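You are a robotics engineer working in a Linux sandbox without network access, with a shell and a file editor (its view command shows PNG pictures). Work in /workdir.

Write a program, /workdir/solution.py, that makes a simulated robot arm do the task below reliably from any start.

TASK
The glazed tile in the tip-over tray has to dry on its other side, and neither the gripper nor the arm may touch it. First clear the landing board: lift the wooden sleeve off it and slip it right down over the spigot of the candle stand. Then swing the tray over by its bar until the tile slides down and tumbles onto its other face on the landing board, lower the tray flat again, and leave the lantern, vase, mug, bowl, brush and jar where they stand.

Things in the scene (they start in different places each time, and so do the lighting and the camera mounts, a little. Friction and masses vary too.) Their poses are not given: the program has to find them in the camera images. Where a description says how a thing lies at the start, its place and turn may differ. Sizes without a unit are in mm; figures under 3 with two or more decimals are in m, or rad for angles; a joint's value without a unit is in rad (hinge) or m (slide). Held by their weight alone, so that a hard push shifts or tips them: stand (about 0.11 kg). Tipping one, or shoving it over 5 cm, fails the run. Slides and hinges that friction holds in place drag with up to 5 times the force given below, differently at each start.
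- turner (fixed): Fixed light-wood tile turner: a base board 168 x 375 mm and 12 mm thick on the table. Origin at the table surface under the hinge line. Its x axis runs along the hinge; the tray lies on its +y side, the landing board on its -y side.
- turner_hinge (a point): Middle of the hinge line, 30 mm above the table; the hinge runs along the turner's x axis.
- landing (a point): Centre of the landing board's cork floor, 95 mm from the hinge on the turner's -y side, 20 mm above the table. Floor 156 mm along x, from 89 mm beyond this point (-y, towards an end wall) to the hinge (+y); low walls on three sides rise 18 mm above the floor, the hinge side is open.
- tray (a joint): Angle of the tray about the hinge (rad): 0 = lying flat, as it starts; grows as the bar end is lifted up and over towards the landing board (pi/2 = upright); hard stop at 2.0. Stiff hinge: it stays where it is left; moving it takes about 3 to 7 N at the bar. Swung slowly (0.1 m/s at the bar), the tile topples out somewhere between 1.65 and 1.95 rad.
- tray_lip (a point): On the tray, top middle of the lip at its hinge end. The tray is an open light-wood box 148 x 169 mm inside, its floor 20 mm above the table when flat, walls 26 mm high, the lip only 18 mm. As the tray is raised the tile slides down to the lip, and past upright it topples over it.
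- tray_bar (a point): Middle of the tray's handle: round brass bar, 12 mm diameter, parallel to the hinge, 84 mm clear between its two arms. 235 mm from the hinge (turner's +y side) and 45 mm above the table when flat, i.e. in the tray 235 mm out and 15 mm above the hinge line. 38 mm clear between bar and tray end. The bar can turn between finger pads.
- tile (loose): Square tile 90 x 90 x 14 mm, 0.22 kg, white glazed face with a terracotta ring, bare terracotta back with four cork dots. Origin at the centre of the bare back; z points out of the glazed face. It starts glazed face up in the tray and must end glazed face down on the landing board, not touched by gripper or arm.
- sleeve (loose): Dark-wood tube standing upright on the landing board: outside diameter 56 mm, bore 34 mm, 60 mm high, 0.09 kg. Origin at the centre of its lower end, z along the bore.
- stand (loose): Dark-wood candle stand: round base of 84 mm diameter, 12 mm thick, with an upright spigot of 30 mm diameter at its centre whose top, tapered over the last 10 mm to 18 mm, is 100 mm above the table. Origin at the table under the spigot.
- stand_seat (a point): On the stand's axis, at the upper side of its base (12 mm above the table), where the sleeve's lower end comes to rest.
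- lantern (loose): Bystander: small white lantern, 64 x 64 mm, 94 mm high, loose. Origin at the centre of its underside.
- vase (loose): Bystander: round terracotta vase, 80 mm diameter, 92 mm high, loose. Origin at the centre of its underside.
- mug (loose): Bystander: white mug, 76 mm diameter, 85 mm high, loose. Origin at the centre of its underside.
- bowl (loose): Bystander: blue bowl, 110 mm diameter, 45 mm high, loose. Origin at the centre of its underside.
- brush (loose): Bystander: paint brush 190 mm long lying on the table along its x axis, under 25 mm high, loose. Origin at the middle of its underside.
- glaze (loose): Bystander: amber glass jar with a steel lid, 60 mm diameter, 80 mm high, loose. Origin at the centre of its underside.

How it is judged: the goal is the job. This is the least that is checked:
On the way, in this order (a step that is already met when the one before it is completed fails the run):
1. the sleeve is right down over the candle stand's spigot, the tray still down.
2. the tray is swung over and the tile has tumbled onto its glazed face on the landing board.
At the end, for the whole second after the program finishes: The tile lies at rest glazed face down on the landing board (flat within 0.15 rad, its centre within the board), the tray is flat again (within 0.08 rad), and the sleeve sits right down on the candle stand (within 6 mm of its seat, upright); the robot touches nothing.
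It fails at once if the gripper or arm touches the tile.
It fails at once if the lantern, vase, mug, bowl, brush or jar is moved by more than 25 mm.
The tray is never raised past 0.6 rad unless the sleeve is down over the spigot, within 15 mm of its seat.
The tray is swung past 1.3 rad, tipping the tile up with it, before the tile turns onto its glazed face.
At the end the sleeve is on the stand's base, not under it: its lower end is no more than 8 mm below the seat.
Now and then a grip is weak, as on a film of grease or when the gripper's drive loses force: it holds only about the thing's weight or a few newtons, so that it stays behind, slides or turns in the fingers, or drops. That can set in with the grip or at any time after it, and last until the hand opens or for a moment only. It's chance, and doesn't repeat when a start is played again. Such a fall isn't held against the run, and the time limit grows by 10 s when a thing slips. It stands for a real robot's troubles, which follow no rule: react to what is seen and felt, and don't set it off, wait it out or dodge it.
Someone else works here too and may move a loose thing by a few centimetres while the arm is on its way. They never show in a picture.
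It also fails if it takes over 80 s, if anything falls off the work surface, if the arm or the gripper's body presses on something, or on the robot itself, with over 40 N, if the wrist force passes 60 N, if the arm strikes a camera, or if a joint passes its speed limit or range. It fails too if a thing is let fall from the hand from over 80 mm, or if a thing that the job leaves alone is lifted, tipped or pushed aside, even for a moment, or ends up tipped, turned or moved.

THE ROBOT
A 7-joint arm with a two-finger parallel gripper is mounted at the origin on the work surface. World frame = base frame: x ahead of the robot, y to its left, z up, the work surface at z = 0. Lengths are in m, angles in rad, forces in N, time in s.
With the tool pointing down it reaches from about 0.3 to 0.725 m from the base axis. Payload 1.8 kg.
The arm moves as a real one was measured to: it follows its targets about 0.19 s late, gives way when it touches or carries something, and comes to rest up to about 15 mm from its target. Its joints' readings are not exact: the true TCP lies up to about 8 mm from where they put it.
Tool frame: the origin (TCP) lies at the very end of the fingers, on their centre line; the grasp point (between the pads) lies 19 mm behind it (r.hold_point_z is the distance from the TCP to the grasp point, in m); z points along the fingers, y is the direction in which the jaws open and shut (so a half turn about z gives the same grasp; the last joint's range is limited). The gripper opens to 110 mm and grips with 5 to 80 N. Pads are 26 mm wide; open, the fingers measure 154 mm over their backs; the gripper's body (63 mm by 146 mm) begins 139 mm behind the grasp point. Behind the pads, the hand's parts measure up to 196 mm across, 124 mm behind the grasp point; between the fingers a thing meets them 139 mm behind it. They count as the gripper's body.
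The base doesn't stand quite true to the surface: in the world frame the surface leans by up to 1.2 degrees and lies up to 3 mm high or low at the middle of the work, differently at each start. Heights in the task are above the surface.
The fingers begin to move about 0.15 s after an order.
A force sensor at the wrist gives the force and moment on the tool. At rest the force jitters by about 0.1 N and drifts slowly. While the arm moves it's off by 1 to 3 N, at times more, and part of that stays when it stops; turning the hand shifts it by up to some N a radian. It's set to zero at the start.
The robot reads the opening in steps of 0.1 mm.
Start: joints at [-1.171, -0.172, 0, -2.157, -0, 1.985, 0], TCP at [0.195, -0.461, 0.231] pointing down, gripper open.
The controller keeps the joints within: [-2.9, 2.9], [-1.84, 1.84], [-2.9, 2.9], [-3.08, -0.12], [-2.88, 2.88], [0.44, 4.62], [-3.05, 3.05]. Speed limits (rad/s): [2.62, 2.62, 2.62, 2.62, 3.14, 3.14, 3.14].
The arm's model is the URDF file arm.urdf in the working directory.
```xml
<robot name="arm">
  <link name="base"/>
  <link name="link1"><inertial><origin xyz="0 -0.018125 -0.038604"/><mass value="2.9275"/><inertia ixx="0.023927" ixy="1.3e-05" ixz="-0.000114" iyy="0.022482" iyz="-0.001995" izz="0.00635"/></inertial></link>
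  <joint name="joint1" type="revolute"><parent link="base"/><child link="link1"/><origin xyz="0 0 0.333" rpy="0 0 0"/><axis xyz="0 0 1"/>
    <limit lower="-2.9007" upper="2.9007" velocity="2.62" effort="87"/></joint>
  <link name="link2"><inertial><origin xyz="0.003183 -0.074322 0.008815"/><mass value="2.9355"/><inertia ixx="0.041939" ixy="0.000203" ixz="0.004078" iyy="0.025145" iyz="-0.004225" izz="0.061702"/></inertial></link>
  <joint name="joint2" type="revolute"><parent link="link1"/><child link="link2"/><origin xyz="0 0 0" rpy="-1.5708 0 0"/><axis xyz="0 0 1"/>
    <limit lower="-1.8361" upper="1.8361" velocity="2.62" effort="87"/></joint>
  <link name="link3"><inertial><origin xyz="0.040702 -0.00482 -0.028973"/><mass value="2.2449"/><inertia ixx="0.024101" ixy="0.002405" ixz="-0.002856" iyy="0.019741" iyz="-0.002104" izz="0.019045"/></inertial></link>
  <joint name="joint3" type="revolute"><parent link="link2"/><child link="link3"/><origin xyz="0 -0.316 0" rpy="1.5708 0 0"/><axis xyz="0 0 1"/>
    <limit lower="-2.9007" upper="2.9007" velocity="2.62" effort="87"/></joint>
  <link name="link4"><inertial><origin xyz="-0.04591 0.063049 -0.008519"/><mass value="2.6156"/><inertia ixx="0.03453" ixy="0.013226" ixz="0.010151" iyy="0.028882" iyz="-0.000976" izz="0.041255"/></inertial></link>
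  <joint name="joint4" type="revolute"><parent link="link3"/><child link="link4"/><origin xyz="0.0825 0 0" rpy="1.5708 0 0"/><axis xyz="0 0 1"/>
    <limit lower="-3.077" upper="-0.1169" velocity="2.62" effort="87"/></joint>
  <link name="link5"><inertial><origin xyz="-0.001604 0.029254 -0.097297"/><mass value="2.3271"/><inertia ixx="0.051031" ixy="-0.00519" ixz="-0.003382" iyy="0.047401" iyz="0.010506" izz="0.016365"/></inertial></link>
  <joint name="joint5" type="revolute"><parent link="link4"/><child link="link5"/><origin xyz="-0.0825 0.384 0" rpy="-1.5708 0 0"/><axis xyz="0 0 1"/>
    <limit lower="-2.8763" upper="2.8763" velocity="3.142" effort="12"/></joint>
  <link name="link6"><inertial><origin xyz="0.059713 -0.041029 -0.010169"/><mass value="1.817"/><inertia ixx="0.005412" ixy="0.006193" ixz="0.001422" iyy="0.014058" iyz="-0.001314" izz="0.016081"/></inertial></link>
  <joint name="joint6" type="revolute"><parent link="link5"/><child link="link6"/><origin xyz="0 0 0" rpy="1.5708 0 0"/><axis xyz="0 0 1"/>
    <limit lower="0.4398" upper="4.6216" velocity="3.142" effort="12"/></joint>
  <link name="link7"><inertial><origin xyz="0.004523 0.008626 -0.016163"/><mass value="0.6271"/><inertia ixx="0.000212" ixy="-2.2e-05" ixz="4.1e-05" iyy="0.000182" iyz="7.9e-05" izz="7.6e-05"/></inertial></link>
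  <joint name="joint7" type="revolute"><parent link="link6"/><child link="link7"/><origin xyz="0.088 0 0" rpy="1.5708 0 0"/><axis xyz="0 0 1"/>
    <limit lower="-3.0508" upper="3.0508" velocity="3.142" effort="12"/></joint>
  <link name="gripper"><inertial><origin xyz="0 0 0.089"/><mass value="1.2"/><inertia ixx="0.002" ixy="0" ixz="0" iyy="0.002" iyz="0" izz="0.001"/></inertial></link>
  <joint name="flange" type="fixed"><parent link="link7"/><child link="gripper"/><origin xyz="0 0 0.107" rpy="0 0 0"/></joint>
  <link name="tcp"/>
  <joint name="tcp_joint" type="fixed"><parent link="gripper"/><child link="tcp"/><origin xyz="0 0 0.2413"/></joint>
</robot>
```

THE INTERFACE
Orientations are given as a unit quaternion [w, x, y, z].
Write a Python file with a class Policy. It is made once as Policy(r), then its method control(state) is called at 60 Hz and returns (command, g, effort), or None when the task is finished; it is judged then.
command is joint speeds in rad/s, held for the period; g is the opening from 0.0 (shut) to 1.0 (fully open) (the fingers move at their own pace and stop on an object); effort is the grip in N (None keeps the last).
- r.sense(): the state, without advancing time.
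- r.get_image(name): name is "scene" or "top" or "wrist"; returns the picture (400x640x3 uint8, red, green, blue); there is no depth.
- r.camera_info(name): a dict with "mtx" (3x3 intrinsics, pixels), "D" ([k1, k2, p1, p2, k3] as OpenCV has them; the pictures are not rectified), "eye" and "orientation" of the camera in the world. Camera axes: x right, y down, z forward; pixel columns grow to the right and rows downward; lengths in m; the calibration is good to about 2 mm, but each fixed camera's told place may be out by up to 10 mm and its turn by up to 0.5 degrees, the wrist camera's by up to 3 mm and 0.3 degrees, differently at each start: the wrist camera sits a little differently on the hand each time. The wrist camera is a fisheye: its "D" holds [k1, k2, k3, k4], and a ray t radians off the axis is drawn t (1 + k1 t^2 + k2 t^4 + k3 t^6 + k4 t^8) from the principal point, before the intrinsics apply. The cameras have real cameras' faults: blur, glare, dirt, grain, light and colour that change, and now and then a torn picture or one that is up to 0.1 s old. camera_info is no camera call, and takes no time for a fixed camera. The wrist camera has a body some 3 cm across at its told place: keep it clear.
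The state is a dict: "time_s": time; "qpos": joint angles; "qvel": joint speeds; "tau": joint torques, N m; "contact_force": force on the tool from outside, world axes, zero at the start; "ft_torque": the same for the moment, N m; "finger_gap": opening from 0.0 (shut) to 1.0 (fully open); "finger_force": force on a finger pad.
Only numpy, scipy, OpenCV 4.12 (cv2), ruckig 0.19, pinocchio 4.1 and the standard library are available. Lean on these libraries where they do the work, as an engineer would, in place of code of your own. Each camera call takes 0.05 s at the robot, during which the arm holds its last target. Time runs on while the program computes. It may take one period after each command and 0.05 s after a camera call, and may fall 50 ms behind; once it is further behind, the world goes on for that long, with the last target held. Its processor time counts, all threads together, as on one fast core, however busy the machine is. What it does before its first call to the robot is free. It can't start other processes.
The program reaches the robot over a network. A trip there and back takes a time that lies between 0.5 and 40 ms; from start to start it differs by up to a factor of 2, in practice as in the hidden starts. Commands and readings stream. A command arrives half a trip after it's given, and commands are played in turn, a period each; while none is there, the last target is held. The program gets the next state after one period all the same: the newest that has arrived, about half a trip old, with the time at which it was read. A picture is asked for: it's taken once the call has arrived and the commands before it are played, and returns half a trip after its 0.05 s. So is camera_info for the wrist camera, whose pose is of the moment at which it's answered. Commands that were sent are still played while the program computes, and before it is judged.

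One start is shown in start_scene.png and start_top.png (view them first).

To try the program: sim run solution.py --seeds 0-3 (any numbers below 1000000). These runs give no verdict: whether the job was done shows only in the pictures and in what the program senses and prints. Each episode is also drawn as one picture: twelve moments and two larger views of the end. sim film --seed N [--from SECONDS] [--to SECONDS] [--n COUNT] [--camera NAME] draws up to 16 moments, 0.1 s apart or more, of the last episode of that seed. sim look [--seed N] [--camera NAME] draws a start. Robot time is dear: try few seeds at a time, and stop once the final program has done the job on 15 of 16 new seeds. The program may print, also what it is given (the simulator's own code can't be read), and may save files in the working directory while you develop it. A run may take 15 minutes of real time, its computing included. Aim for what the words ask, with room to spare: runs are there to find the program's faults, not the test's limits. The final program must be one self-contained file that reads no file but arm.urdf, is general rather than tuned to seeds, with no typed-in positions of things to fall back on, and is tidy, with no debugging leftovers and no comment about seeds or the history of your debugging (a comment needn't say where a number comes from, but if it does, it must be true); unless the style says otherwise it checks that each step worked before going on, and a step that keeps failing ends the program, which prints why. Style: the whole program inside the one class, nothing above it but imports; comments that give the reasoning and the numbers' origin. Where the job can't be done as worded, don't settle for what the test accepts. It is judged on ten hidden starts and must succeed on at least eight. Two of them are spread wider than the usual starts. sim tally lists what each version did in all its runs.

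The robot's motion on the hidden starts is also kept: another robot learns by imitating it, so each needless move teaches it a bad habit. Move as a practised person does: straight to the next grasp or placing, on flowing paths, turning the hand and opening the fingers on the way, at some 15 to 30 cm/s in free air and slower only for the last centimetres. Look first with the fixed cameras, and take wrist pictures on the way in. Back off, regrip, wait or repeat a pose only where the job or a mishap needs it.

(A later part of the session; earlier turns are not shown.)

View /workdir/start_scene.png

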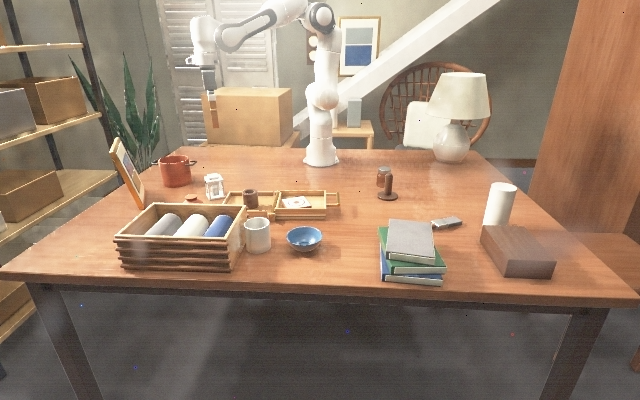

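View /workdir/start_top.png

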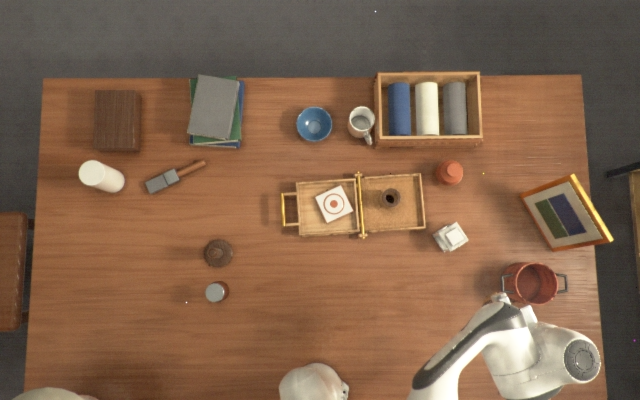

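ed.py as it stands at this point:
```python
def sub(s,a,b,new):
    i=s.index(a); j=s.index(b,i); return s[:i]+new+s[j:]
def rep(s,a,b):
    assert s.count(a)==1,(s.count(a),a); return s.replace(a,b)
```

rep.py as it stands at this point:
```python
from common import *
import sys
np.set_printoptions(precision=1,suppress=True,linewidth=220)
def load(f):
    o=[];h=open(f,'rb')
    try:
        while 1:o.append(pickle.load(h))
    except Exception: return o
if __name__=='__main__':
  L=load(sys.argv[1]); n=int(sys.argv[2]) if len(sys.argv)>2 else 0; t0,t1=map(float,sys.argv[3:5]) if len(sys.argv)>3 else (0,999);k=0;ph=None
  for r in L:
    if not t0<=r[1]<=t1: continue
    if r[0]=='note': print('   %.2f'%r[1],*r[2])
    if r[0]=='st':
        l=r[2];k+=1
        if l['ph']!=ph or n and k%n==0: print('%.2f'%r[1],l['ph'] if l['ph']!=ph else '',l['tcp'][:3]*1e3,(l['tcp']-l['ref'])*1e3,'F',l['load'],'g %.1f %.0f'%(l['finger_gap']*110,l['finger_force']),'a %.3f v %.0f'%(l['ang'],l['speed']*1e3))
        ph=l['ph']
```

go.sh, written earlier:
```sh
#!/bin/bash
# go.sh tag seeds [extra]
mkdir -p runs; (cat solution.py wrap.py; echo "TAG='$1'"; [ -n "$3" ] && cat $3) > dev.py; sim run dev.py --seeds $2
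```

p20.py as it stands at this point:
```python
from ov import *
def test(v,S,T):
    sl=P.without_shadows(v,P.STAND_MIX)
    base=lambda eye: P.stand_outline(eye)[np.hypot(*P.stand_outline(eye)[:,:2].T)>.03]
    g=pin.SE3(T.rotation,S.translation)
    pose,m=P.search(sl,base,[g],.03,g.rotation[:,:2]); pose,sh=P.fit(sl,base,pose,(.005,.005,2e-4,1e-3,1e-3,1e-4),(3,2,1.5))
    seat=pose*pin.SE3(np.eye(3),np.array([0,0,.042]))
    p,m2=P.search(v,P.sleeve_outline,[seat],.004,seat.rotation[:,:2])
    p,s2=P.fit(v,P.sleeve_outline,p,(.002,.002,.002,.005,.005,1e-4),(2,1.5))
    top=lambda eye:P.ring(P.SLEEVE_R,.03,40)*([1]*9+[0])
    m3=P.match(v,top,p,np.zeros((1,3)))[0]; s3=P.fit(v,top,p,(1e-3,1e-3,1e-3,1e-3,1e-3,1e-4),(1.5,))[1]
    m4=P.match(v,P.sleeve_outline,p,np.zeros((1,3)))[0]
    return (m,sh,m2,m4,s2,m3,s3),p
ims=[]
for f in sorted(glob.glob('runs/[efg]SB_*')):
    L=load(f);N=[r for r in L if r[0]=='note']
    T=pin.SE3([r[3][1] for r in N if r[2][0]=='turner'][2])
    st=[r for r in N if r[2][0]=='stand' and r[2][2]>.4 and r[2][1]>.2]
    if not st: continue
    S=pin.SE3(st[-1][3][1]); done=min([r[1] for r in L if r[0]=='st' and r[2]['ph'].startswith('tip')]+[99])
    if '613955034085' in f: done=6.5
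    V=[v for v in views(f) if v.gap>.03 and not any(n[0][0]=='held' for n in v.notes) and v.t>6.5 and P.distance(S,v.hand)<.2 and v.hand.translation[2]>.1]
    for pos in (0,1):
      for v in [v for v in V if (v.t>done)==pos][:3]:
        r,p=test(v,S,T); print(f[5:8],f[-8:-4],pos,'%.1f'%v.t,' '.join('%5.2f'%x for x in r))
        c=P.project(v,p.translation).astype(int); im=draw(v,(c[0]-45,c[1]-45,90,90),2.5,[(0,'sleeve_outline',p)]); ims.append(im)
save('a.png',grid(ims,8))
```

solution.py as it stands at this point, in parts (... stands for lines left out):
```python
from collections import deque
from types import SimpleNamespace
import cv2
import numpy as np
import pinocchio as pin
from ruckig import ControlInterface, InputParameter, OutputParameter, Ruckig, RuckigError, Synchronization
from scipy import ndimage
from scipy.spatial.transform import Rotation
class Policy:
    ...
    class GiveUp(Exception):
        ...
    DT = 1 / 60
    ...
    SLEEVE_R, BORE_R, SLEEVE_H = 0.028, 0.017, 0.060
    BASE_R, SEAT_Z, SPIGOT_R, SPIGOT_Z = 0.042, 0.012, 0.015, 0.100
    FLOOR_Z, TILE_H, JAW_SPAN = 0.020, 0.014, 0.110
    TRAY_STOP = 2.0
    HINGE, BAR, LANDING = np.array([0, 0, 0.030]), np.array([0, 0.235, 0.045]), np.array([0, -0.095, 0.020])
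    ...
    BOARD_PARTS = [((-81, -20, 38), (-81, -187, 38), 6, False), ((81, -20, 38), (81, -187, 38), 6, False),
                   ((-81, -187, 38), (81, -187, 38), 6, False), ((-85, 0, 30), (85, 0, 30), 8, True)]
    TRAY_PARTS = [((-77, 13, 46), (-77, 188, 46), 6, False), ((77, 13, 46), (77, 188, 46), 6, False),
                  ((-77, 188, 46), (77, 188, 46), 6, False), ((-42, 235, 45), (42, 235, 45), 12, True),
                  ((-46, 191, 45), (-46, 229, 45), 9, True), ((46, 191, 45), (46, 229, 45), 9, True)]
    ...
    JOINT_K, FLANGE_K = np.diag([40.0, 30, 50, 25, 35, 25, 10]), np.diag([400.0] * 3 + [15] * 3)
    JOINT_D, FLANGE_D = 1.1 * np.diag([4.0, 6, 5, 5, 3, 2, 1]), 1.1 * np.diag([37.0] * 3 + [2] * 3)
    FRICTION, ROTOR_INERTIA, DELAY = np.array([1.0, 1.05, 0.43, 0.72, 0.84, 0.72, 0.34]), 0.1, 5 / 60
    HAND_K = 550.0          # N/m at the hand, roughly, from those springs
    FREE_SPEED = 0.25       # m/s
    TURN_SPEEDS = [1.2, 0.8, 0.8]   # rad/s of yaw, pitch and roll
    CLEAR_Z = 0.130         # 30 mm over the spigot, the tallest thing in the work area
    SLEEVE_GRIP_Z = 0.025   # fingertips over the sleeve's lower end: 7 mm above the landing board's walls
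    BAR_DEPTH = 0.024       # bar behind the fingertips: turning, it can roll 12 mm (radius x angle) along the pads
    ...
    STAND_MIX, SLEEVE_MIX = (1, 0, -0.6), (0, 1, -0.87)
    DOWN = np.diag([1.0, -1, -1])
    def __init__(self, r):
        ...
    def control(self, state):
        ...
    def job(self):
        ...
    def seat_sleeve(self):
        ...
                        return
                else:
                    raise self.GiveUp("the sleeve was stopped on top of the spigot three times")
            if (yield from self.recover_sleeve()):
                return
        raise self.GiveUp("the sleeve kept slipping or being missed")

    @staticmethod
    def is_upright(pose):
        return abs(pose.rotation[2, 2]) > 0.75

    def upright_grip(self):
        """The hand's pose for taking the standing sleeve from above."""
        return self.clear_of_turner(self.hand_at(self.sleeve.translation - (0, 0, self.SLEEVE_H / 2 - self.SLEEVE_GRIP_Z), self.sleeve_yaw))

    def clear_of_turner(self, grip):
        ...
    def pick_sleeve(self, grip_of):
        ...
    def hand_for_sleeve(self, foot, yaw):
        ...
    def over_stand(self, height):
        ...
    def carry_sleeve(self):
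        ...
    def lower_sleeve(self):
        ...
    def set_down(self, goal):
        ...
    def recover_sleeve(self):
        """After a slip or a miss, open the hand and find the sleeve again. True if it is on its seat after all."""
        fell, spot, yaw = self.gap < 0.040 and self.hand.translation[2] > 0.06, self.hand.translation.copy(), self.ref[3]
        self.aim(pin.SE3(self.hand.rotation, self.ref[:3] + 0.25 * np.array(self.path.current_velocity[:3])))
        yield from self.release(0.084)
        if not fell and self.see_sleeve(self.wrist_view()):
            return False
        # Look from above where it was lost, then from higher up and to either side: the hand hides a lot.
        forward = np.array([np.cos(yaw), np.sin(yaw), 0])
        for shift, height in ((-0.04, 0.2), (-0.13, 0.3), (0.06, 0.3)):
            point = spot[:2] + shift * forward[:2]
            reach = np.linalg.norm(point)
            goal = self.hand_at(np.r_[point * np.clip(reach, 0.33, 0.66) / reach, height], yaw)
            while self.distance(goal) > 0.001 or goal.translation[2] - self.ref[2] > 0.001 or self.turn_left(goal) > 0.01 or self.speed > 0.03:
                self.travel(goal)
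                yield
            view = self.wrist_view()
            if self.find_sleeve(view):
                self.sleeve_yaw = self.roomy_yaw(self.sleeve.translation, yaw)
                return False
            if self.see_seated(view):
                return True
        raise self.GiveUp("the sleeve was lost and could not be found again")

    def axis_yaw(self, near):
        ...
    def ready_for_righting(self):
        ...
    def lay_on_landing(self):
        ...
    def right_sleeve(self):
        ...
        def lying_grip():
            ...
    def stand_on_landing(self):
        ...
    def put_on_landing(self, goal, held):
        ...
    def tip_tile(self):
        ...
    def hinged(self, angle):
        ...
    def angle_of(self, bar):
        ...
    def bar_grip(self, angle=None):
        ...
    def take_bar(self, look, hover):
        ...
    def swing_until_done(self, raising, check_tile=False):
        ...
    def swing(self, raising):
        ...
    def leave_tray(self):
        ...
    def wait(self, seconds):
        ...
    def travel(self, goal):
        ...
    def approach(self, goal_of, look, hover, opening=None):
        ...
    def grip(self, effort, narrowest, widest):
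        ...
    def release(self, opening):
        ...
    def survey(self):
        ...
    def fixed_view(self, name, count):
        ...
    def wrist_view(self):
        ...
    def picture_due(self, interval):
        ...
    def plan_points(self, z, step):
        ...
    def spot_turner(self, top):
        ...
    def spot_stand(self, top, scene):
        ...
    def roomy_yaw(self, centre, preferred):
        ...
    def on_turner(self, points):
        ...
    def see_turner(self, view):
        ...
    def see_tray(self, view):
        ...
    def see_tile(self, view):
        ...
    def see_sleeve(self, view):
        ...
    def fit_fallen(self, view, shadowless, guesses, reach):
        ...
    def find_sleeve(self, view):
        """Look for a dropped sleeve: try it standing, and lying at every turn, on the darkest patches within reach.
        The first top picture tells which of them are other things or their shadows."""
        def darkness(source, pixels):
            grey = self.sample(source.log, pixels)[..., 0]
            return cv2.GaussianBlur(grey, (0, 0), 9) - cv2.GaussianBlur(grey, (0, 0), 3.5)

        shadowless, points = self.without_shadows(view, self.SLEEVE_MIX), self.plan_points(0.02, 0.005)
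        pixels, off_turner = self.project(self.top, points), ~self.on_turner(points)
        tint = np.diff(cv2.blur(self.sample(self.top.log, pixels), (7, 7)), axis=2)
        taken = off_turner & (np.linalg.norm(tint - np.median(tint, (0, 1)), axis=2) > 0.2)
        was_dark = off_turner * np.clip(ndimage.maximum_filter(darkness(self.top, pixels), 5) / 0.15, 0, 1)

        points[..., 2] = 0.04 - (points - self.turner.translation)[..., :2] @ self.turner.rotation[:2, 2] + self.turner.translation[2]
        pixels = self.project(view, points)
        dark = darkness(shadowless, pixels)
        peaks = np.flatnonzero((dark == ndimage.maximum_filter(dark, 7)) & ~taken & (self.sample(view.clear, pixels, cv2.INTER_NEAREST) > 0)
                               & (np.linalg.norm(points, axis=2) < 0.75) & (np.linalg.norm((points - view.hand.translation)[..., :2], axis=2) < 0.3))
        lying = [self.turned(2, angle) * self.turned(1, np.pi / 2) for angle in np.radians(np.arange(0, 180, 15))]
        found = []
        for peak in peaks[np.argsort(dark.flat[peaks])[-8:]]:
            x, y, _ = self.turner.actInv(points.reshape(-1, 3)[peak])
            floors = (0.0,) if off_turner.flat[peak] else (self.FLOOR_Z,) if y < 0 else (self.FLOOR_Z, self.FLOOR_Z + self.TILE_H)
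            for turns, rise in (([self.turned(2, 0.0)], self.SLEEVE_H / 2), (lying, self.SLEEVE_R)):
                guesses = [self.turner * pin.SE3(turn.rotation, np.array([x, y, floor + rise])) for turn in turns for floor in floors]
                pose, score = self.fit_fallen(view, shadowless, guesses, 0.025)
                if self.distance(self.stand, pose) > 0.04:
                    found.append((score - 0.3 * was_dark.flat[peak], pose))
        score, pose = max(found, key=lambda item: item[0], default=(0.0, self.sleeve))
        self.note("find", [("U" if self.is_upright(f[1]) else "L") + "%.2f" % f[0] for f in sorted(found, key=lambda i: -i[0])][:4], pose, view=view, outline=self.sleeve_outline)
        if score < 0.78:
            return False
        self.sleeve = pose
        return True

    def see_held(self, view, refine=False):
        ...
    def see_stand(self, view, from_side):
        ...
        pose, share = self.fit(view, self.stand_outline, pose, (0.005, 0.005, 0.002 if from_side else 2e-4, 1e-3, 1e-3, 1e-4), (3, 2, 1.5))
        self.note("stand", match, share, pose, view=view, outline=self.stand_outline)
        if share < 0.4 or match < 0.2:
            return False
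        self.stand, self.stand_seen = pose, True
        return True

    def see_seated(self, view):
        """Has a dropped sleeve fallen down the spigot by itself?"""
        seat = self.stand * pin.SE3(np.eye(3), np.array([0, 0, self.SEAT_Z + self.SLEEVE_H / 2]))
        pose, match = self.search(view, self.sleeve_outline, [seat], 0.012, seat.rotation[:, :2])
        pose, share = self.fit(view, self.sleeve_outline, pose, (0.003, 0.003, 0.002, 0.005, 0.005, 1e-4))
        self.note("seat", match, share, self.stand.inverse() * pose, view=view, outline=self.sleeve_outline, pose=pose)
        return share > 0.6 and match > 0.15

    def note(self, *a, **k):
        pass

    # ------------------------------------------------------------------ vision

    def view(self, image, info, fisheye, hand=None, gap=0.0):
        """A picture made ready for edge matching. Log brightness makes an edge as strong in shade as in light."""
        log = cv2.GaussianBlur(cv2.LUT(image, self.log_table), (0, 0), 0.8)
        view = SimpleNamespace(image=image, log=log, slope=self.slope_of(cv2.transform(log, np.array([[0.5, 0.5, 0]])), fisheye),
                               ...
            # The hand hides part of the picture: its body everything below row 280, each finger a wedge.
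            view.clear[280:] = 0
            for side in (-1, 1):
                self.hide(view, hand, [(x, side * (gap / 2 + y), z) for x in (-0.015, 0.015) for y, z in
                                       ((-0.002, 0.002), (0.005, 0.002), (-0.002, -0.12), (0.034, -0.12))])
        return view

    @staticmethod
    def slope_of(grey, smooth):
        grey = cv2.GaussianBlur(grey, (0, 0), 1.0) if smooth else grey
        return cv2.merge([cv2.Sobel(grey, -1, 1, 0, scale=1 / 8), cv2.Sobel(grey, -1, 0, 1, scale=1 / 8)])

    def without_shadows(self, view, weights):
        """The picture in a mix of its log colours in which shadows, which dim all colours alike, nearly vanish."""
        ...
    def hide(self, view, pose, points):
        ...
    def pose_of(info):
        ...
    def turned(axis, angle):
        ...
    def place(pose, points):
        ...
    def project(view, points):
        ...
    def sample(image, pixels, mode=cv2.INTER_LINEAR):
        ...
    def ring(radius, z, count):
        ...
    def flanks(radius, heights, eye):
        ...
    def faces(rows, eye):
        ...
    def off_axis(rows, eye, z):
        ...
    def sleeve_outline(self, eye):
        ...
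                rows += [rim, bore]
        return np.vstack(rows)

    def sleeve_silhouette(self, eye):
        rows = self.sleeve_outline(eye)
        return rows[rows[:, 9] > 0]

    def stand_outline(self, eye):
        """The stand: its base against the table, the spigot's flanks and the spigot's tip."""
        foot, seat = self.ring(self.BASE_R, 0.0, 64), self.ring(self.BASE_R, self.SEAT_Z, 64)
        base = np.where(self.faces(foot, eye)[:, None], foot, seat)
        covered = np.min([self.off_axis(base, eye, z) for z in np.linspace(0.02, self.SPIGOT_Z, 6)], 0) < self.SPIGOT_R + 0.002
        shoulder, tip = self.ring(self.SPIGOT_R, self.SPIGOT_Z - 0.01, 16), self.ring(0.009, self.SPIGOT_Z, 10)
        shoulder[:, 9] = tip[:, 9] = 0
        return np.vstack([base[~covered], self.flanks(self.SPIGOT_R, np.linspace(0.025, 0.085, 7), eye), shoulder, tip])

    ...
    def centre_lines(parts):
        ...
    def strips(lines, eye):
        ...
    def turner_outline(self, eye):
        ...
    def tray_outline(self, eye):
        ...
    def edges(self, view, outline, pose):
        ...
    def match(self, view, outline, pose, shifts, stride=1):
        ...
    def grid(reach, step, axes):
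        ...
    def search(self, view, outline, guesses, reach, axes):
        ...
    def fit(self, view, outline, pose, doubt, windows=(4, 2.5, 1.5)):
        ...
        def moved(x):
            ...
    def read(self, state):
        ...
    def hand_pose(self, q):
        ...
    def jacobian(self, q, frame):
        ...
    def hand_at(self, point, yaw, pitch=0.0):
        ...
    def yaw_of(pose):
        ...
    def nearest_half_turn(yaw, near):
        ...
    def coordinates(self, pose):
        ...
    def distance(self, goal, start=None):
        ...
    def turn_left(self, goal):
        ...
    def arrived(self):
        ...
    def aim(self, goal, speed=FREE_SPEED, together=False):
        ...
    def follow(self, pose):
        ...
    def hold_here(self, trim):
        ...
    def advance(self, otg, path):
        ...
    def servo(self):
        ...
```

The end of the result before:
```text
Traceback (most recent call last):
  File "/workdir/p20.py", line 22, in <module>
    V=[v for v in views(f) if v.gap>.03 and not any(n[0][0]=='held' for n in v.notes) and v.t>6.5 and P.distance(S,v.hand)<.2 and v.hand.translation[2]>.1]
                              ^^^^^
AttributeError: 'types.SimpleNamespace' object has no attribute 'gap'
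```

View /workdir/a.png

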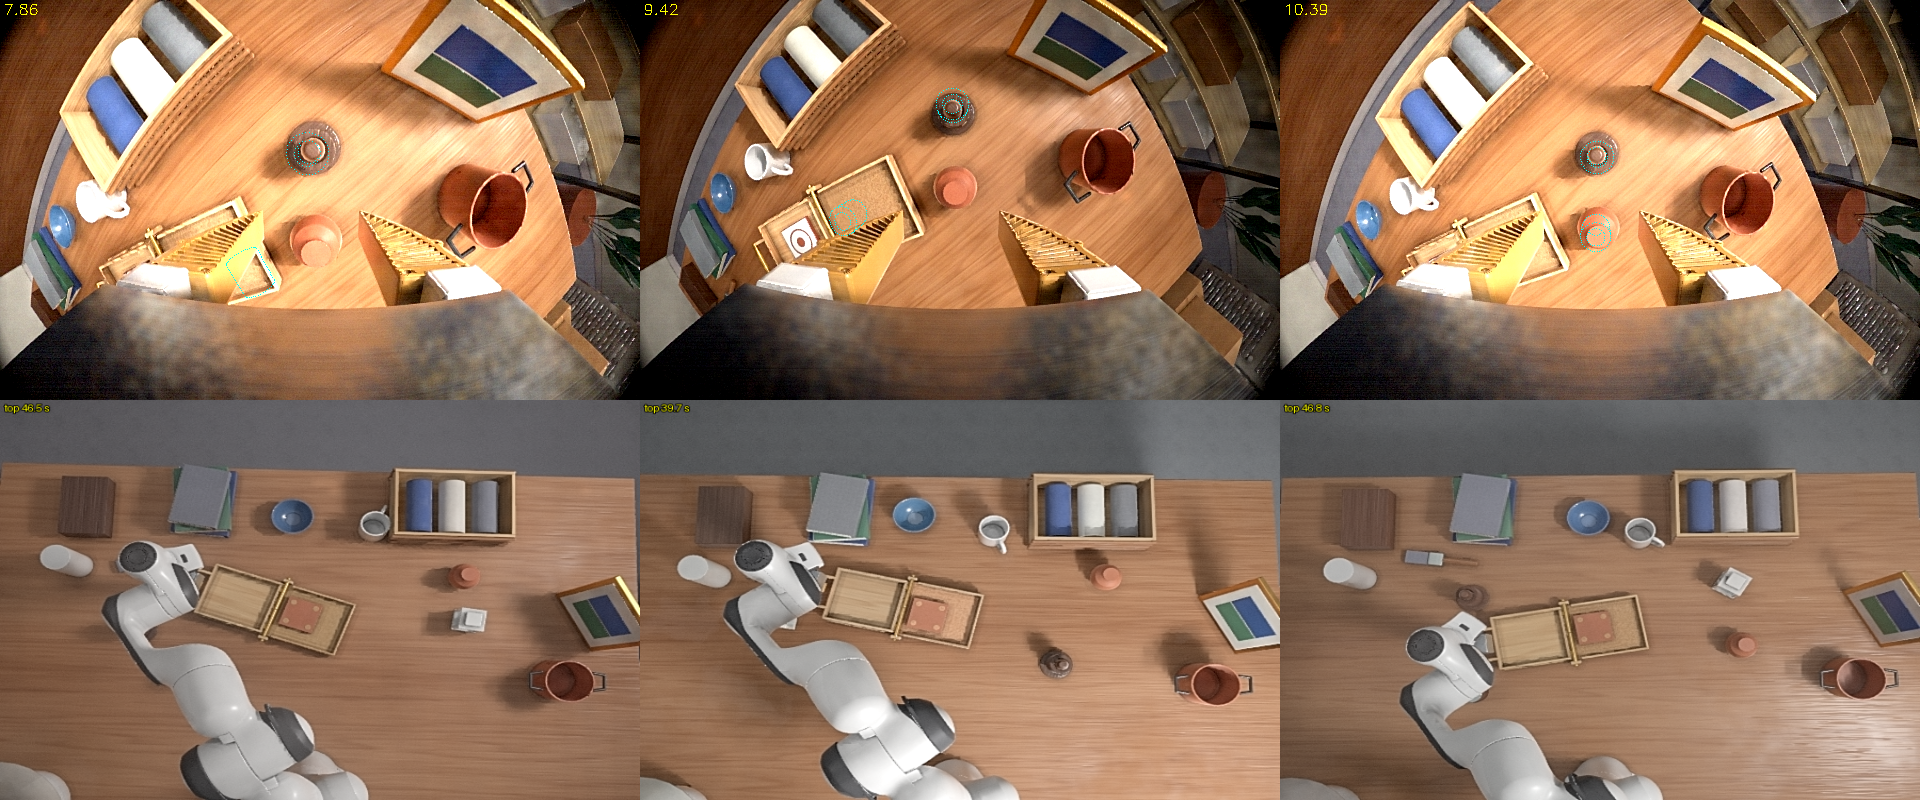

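```bash
cd /workdir && sed -i 's/v.gap>.03 and //; s/P.distance(S,v.hand)<.2 /P.distance(S,v.hand)<.3 /' p20.py && python p20.py
```

View /workdir/a.png

```text
eSB 4286 0 9.1  0.48  0.60  0.12  0.12  0.28  0.18  0.52
eSB 4286 0 9.4  0.47  0.59  0.13  0.12  0.34  0.20  0.50
eSB 4286 0 9.8  0.42  0.50  0.12  0.12  0.35  0.25  0.46
eSB 0465 0 7.7  0.52  0.69 -0.01 -0.01  0.32  0.13  0.42
eSB 0465 0 8.0  0.53  0.64  0.01  0.01  0.40  0.14  0.65
eSB 0465 0 8.4  0.54  0.71 -0.01 -0.02  0.23  0.03  0.33
eSB 3753 0 7.3  0.52  0.56  0.05  0.07  0.40  0.26  0.53
eSB 3753 0 7.7  0.51  0.67  0.04  0.04  0.42  0.24  0.55
eSB 3753 0 8.0  0.51  0.61  0.01  0.07  0.27  0.28  0.35
fSB 0567 0 7.7  0.49  0.58  0.03  0.03  0.25  0.12  0.23
fSB 0567 0 9.4  0.53  0.83  0.02  0.02  0.35  0.08  0.40
fSB 0567 0 9.7  0.54  0.91  0.02  0.03  0.34  0.10  0.47
fSB 0446 0 7.9  0.53  0.83 -0.02 -0.04  0.31 -0.02  0.45
fSB 0446 0 8.3  0.56  0.81 -0.03 -0.07  0.36 -0.07  0.38
fSB 0446 0 8.6  0.51  0.57 -0.05 -0.02  0.20 -0.05  0.12
fSB 3079 0 8.7  0.50  0.57  0.10  0.10  0.41  0.20  0.55
fSB 3079 0 9.1  0.48  0.52  0.08  0.08  0.51  0.07  0.54
fSB 3079 0 9.4  0.46  0.48  0.12  0.08  0.37  0.16  0.57
fSB 3079 1 32.3  0.46  0.57  0.25  0.24  0.61  0.25  0.53
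fSB 3079 1 32.6  0.42  0.46  0.26  0.25  0.59  0.27  0.45
fSB 3079 1 33.0  0.50  0.72  0.08  0.12  0.46  0.25  0.27
fSB 1573 0 7.4  0.53  0.62  0.04  0.03  0.34  0.25  0.33
fSB 1573 0 7.8  0.51  0.56  0.01  0.02  0.38  0.16  0.40
fSB 1573 0 8.2  0.53  0.47  0.02  0.00  0.35  0.09  0.17
fSB 1573 1 36.8  0.47  0.78  0.45  0.45  0.76  0.39  0.70
fSB 1573 1 37.1  0.49  0.80  0.47  0.48  0.74  0.43  0.60
fSB 1573 1 37.5  0.49  0.81  0.47  0.48  0.79  0.44  0.62
gSB 5620 0 8.2  0.51  0.77  0.07  0.07  0.36  0.10  0.23
gSB 5620 0 9.2  0.46  0.66  0.12  0.13  0.39  0.31  0.28
gSB 5620 0 9.5  0.43  0.74  0.04  0.03  0.32  0.17  0.30
gSB 5620 1 32.2  0.54  0.80  0.15  0.15  0.57  0.35  0.77
gSB 5620 1 32.6  0.49  0.70  0.19  0.22  0.52  0.36  0.60
gSB 5620 1 32.9  0.45  0.68  0.16  0.17  0.38  0.29  0.38
gSB 4085 1 7.9  0.60  0.86  0.14  0.08  0.50  0.11  0.50
gSB 4085 1 9.4  0.63  0.84  0.00 -0.04  0.63  0.17  0.60
gSB 4085 1 10.4  0.59  0.94  0.12  0.13  0.64  0.10  0.65
gSB 1364 0 8.6  0.56  0.56  0.07  0.03  0.64  0.27  0.70
gSB 1364 0 9.1  0.55  0.48  0.05  0.03  0.46  0.12  0.53
gSB 1364 0 9.4  0.55  0.48 -0.06 -0.08  0.36  0.17  0.55
gSB 6512 0 7.9  0.60  0.91  0.15  0.14  0.34  0.08  0.28
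gSB 6512 0 8.3  0.59  0.81  0.13  0.13  0.41  0.22  0.55
gSB 6512 0 8.6  0.60  0.87  0.17  0.17  0.27  0.30  0.38
gSB 6512 1 31.2  0.60  0.87  0.07  0.07  0.48  0.33  0.59
gSB 6512 1 31.6  0.48  0.74  0.08  0.05  0.45  0.28  0.55
gSB 6512 1 31.9  0.00  0.00  0.00  0.00  0.00  0.00  0.00
```

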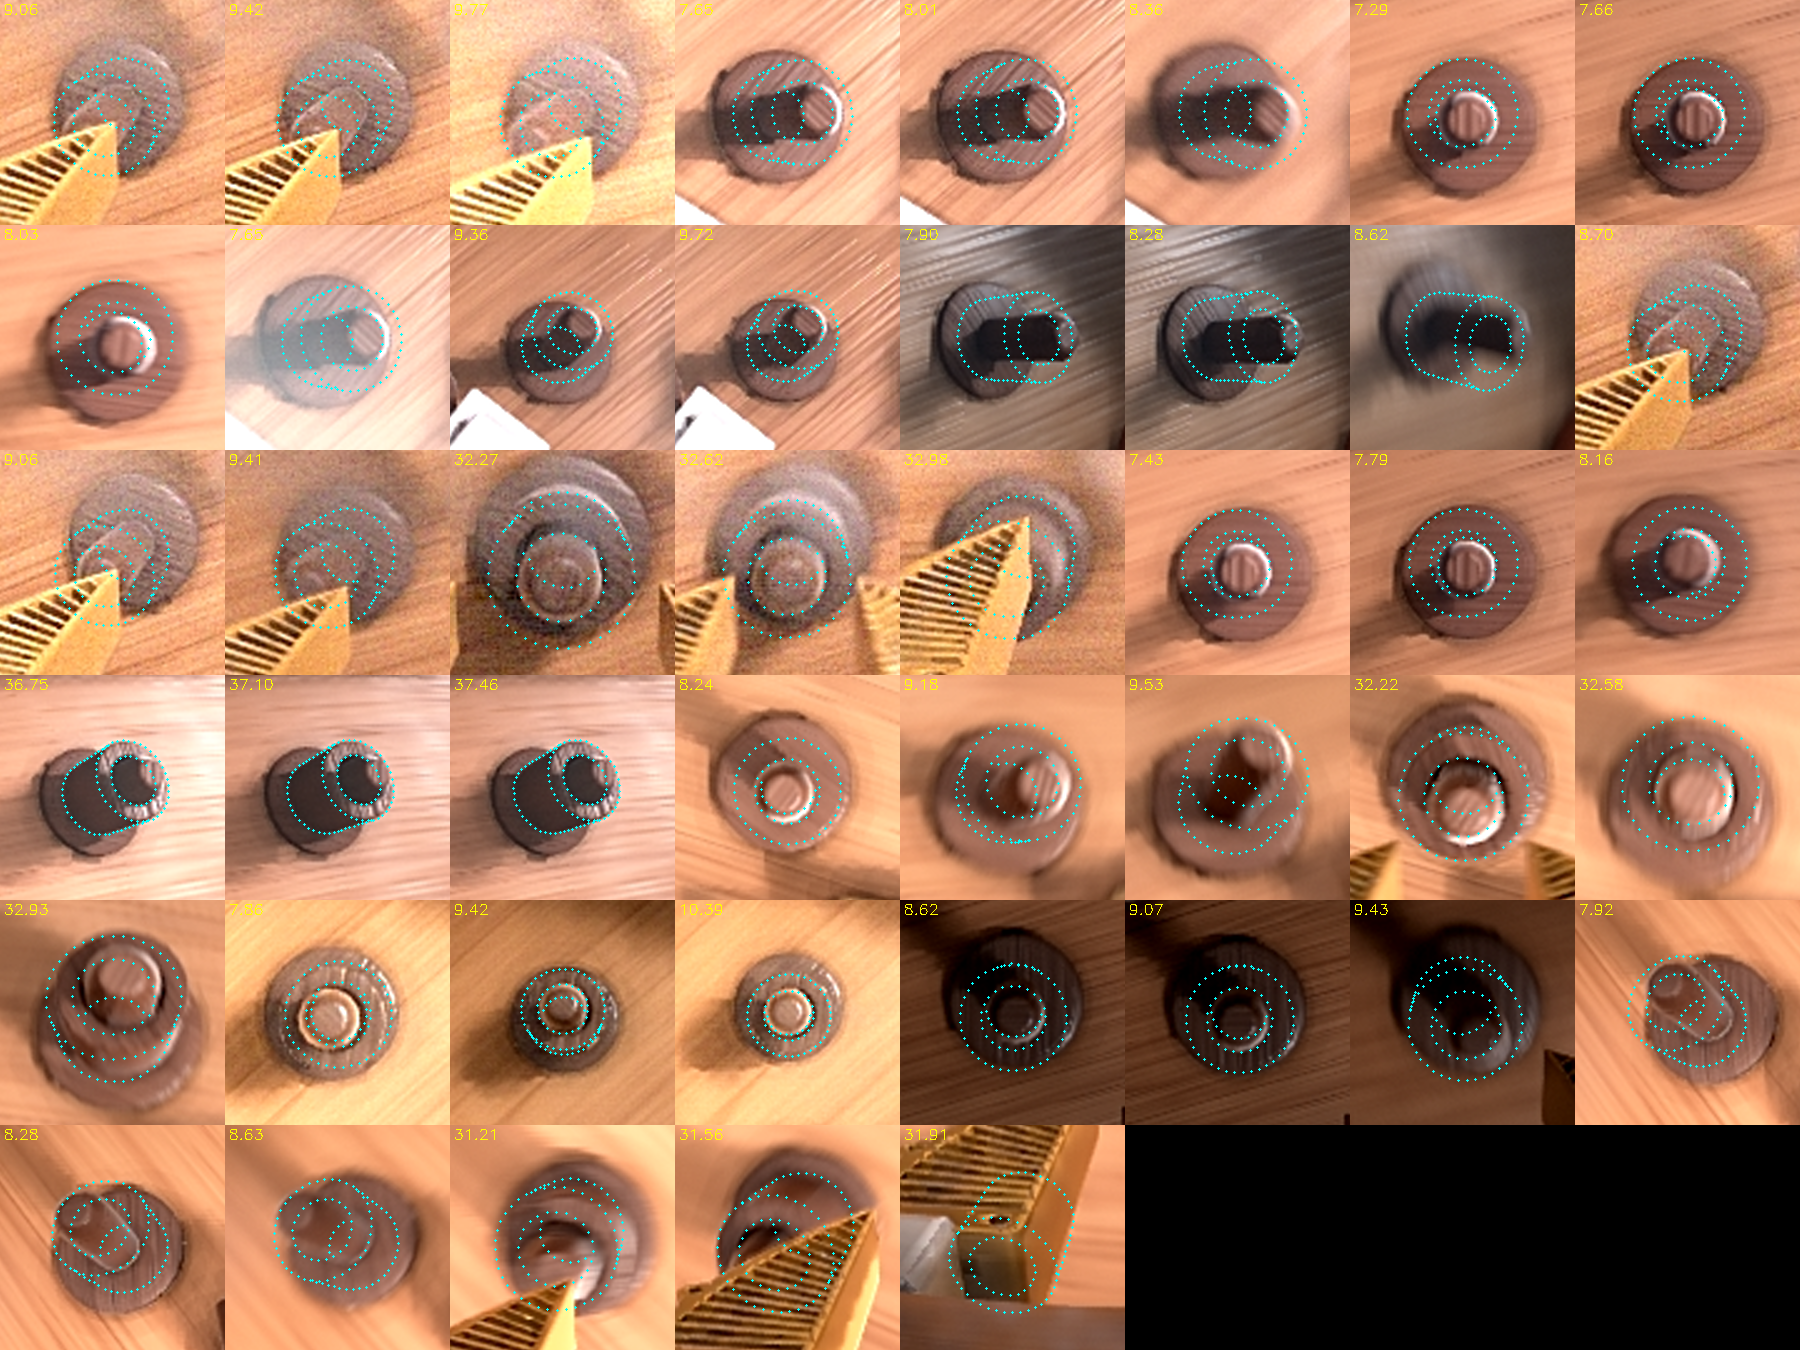

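```bash
cd /workdir && cat > e22.py <<'E'
from ed import *
s=open('solution.py').read()
s=sub(s,"        # Look from above where it was lost","        raise self.GiveUp(\"the sleeve was lost",'''        # Look from above where it was lost, then from the turner's side, then from higher up: the hand hides a lot.
        axes = self.turned(2, yaw).rotation[:2, :2]
        side = np.copysign(0.2, (self.turner.translation - spot)[:2] @ axes[:, 1])
        for ahead, left, height in ((-0.04, 0, 0.2), (-0.08, side, 0.15), (-0.13, 0, 0.3), (0.06, 0, 0.3)):
            point = spot[:2] + axes @ (ahead, left)
            reach = np.linalg.norm(point)
            goal = self.hand_at(np.r_[point * np.clip(reach, 0.33, 0.66) / reach, height], yaw)
            while np.abs(self.coordinates(goal) - self.ref).max() > 0.001 or self.speed > 0.03:
                self.travel(goal)
                yield
            view = self.wrist_view()
            if self.find_sleeve(view):
                self.sleeve_yaw = self.roomy_yaw(self.sleeve.translation, yaw)
                return False
            if np.linalg.norm((spot - self.stand.translation)[:2]) < 0.06 and self.see_seated(view):
                return True
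''')
s=sub(s,"    def see_seated(","    def note(",'''    def see_seated(self, view):
        """Has a dropped sleeve fallen down the spigot by itself? Only a slanting view can tell: from above it
        is dark wood on dark wood. The fall may have nudged the stand, so its base is found first."""
        shadowless = self.without_shadows(view, self.STAND_MIX)
        base, _ = self.search(shadowless, self.base_outline, [self.stand], 0.03, self.stand.rotation[:, :2])
        seat = base * pin.SE3(np.eye(3), np.array([0, 0, self.SEAT_Z + self.SLEEVE_H / 2]))
        pose, match = self.search(view, self.sleeve_outline, [seat], 0.005, seat.rotation[:, :2])
        pose, share = self.fit(view, self.sleeve_outline, pose, (0.002, 0.002, 0.002, 0.005, 0.005, 1e-4), (2, 1.5))
        self.note("seat", match, share, self.stand.inverse() * pose, view=view, outline=self.sleeve_outline, pose=pose)
        return share > 0.5 and match > 0.22

''')
s=sub(s,"    def stand_outline(","    @staticmethod\n    def centre_lines",'''    def base_outline(self, eye):
        """The stand's base against the table, except where the spigot hides it."""
        foot, seat = self.ring(self.BASE_R, 0.0, 64), self.ring(self.BASE_R, self.SEAT_Z, 64)
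        base = np.where(self.faces(foot, eye)[:, None], foot, seat)
        from_spigot = np.min([self.off_axis(base, eye, z) for z in np.linspace(0.02, self.SPIGOT_Z, 6)], 0)
        return base[from_spigot >= self.SPIGOT_R + 0.002]

    def stand_outline(self, eye):
        """The stand: its base, the spigot's flanks and the spigot's tip."""
        shoulder, tip = self.ring(self.SPIGOT_R, self.SPIGOT_Z - 0.01, 16), self.ring(0.009, self.SPIGOT_Z, 10)
        shoulder[:, 9] = tip[:, 9] = 0
        flanks = self.flanks(self.SPIGOT_R, np.linspace(0.025, 0.085, 7), eye)
        return np.vstack([self.base_outline(eye), flanks, shoulder, tip])

''')
s=rep(s,"if score < 0.78:","if score < 0.8:")
open('solution.py','w').write(s)
E
python e22.py; ./go.sh hS 11 inj.py 2>&1 | tail; f=$(ls runs/hS_*); python rep.py $f 0 5.5 14 | cut -c1-150
```

```text
seed 11: ran (22.44 s, 0.42 s of it while the program computed)
  peaks (forces smoothed over 0.04 s; joint_speed as a share of its limit): {'wrist_N': 15.08, 'joint_speed': 0.38}
  printed:
    runs/hS_1799220784360168259.pkl
    inject 0.8393503944677929 0.5705989572865725 0.6309555018077457
seed 11 drawn, picture: /workdir/pics/film_48_11.png
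1 run
5.50 seat_sleeve/carry_sleeve [ 544.9 -309.7  152.5] [-1.  14.4  0.9 -2.3 -1.9 -0.9] F [ 0.   0.3 -0.7] g 53.6 30 a 0.000 v 183
   5.63 held 0.808 0.418 0.781 [-1.1, 1.0, -8.0, -0.1, 0.1, 0.0]
   5.63 stand 0.33 0.559 [544.5, -471.6, -0.2, -0.5, -0.1, -18.9]
   6.03 INJECT drop
   6.05 held 0.822 0.272 0.764 [-2.9, 1.3, -4.0, -0.0, 1.1, -0.0]
   6.05 stand 0.28 0.523 [544.1, -471.1, -0.2, -0.5, -0.1, -18.9]
   6.25 held 0.457 0.173 0.519 [4.7, 1.4, -11.7, -0.0, -2.4, 0.0]
   6.25 stand 0.472 0.973 [543.1, -471.8, -0.2, -0.5, -0.1, -18.9]
6.45 seat_sleeve/recover_sleeve/release [ 547.  -473.9  150.1] [ 1.7 -3.9  4.7  0.5 -3.1 -0.2] F [-0.2 -0.9  0.6] g 33.8 0 a 0.000 v 29
6.85 seat_sleeve/recover_sleeve [ 544.3 -472.9  134.5] [-0.1  1.4  0.1 -0.4  3.9 -1.3] F [-0.1  0.4 -0.3] g 78.1 0 a 0.000 v 19
   8.05 find ['L0.64', 'U0.25', 'U0.18', 'L0.17'] [462.5, -270.7, 47.5, 117.0, -19.3, 117.3]
   8.05 seat 0.14 0.519 [-10.0, 2.5, 42.4, 0.1, -0.2, 0.0]
   9.59 find ['U0.42', 'L0.32', 'L0.30', 'L0.21'] [408.5, -386.1, 30.1, -0.4, -0.9, -18.9]
   9.59 seat 0.266 0.64 [-6.0, 3.0, 45.8, 0.3, -0.0, 0.0]
9.59 tip_tile/take_bar/approach [ 604.4 -259.4  149. ] [-0.1  5.5 -1.   2.1  1.1  1.8] F [ 0.5  0.8 -0.2] g 84.0 0 a 0.000 v 28
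   10.98 turner 0.484 0.729 [546.6, -125.1, -1.9, -0.5, -0.2, -19.0]
   11.35 turner 0.501 0.787 [546.8, -126.1, -1.9, -0.5, -0.4, -19.0]
   11.72 turner 0.451 0.831 [549.4, -122.4, 1.5, -0.3, -0.6, -19.1]
   12.07 turner 0.416 0.813 [549.4, -122.7, 0.4, -0.3, -0.7, -19.1]
12.68 tip_tile/take_bar/grip [624.  100.3  23.7] [-1.5  0.9  2.1 -5.2  1.1 -0.8] F [ 0.3 -1.1 -0.5] g 38.0 0 a 0.000 v 85
12.96 tip_tile/swing_until_done/swing [626.4 103.1  17.9] [ 0.   0.  -0.   2.3 -0.4  4.3] F [ 2.8  0.  -2.6] g 8.3 50 a 0.000 v 24
```

```bash
cd /workdir && cat > inj2.py <<'E'
Logged = Policy
class Policy(Logged):
    weak=False; fired=()
    def control(s, st):
        if s.weak and st['finger_gap']>.03: st=dict(st,finger_force=50.)
        o = super().control(st)
        if o is None: return o
        g = s.steps; n=[]
        while g is not None and hasattr(g,'gi_code'): n.append(g); g = g.gi_yieldfrom
        if n[-1].gi_code.co_name=='swing':
            up=n[-1].gi_frame.f_locals['raising']
            if up not in s.fired and (up or s.tray_angle<1.0): s.fired+=(up,); s.weak=True; s.put('note',s.now,['INJECT',up],None)
        if o[1]>0: s.weak=False
        return (o[0],.0105/.11,5.) if s.weak else o
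E
./go.sh iG 14-15 inj2.py 2>&1 | tail -12; for f in runs/iG_*; do python rep.py $f 0 11 99 | cut -c1-150; done
```

```text
  peaks (forces smoothed over 0.04 s; joint_speed as a share of its limit): {'wrist_N': 16.88, 'joint_speed': 0.2}
  printed:
    runs/iG_1799220859699224575.pkl
    Stopped at 32.0 s: the tile was not seen face down on the landing board after three swings
seed 15: ran (36.5 s, 0.28 s of it while the program computed)
  peaks (forces smoothed over 0.04 s; joint_speed as a share of its limit): {'wrist_N': 9.98, 'joint_speed': 0.31}
  printed:
    runs/iG_1799220859003462974.pkl
    Stopped at 35.1 s: the tile was not seen face down on the landing board after three swings
seed 14 drawn, picture: /workdir/pics/film_50_14.png
seed 15 drawn, picture: /workdir/pics/film_50_15.png
2 run
11.01 tip_tile/take_bar/approach [551.6 446.9 134.5] [-1.8 13.6  0.6 50.4  2.9 -3.7] F [ 0.1  0.3 -0.1] g 38.1 0 a 0.000 v 186
   11.14 turner 0.431 0.61 [514.0, 109.0, 0.0, 1.3, -0.6, -18.2]
   11.51 turner 0.361 0.712 [513.7, 107.6, 2.0, 1.3, -0.6, -18.4]
   11.88 turner 0.281 0.721 [514.1, 108.0, 3.1, 1.6, -0.9, -18.5]
12.48 tip_tile/take_bar/grip [584.7 329.3  32.5] [-2.  -1.1  2.3  3.4  1.1 -2.2] F [ 0.2  0.6 -0.5] g 38.0 0 a 0.000 v 95
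12.77 tip_tile/swing_until_done/swing [586.3 328.2  26. ] [ 0.   0.  -0.  -1.6  2.  -4.3] F [-0.4 -0.5 -0.8] g 8.3 50 a 0.000 v 8
   12.77 INJECT True
   18.03 tile 0.267
   18.30 tile 0.339
   18.37 INJECT False
   18.57 tile 0.327
   18.84 tile 0.369
   18.84 tile 0.381
   23.43 tile 0.316
   23.69 tile 0.3
   23.97 tile 0.331
   24.23 tile 0.346
   24.23 tile 0.419
   28.80 tile 0.31
   29.07 tile 0.327
   29.34 tile 0.375
   29.61 tile 0.371
   29.61 tile 0.385
30.91 tip_tile/swing_until_done/release [582.9 356.9  27.5] [0. 0. 0. 0. 0. 0.] F [1.  2.9 4.5] g 10.5 50 a 0.001 v 53
31.16 tip_tile/swing_until_done/wait [586.  368.   27.2] [ 3.1 11.2 -0.2 -1.6 -3.3 20.3] F [2.7 7.4 1.2] g 31.2 3 a 0.001 v 75
   31.77 tray 0.491 0.789 0.011 [513.2, 107.9, 31.3, 2.1, -0.7, -18.3]
31.77 tip_tile/swing_until_done/take_bar/approach [586.3 367.2  33. ] [ 3.4 10.4  5.6 -0.7 -6.8 21.1] F [2.4 8.3 2.4] g 37.8 4 a 0.011 v 2
   32.15 tray 0.453 0.807 0.014 [513.1, 108.0, 31.7, 2.2, -0.8, -18.3]
33.53 tip_tile/swing_until_done/take_bar/grip [585.2 327.5  29.2] [-1.7 -3.5 -2.9 -2.7  3.3 -6.9] F [-1.5 -4.3 -0.5] g 38.0 0 a 0.014 v 12
33.82 tip_tile/swing_until_done/swing [585.8 328.4  30.4] [-0.  -0.   0.  -1.5  1.9 -4.9] F [ 0.  -0.1 -0.6] g 8.3 50 a 0.014 v 2
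34.08 tip_tile/leave_tray/release [585.8 328.3  30. ] [0. 0. 0. 0. 0. 0.] F [-1.9 -0.3  6.2] g 8.3 50 a 0.012 v 1
34.33 tip_tile/leave_tray [586.  328.2  30.3] [ 0.2 -0.2  0.2 -0.1 -0.9 -0.1] F [-0.1 -0.1  0.6] g 30.2 0 a 0.012 v 5
   35.15 tray 0.602 0.892 0.004 [513.7, 107.6, 31.6, 1.7, -0.7, -18.5]
35.15  [586.6 326.9  94.2] [ 0.6 -1.3  3.9 -1.7 -3.2  0.7] F [0.1 0.2 1.1] g 38.0 0 a 0.004 v 19
11.00 tip_tile/take_bar/approach [493.4  16.  128. ] [ -2.5 -19.1  -0.1 -13.8   1.1  -1.9] F [0.1 0.  0. ] g 38.0 0 a 0.000 v 247
   11.08 turner 0.592 0.708 [560.3, -29.0, 5.4, -0.2, -0.2, 14.5]
   11.45 turner 0.564 0.677 [561.1, -30.1, 2.9, -0.6, -0.2, 14.3]
   11.80 turner 0.497 0.865 [560.7, -26.5, 4.9, -0.4, -0.3, 14.3]
   12.15 turner 0.471 0.818 [560.8, -27.8, 3.5, -0.4, -0.3, 14.3]
12.81 tip_tile/take_bar/grip [500.7 200.7  26.4] [-1.7  0.7  2.5 -3.   1.9  0.5] F [-0.1 -0.8 -0.8] g 38.0 0 a 0.000 v 93
13.09 tip_tile/swing_until_done/swing [501.1 202.7  19.2] [-0.   0.  -0.  -0.3  2.6  2.3] F [ 1.5  0.1 -3.2] g 8.3 50 a 0.000 v 21
   13.09 INJECT True
   18.38 tile 0.118
   18.64 tile 0.181
   18.71 INJECT False
   18.91 tile 0.247
   19.18 tile 0.364
   19.18 tile 0.409
   23.73 tile 0.163
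   24.00 tile 0.203
   24.27 tile 0.25
   24.53 tile 0.336
   24.53 tile 0.357
   29.08 tile 0.195
   29.36 tile 0.177
   29.62 tile 0.233
   29.89 tile 0.34
   29.89 tile 0.414
30.88 tip_tile/leave_tray/release [502.  215.3  42.9] [0. 0. 0. 0. 0. 0.] F [-3.2  3.3 13.4] g 7.0 50 a 0.099 v 127
31.12 tip_tile/leave_tray [498.5 230.9  37.9] [-3.5 15.6 -5.   1.8 -2.9 16.1] F [-2.7  7.6  1. ] g 31.2 1 a 0.099 v 71
   31.98 tray 0.464 0.698 0.0 [560.5, -27.0, 33.3, -0.4, -0.2, 14.3]
31.98  [499.9 231.2 102.3] [ 1.4  0.3  4.5  4.  -4.5 -4. ] F [-0.   0.4  1. ] g 38.0 0 a 0.000 v 18
```

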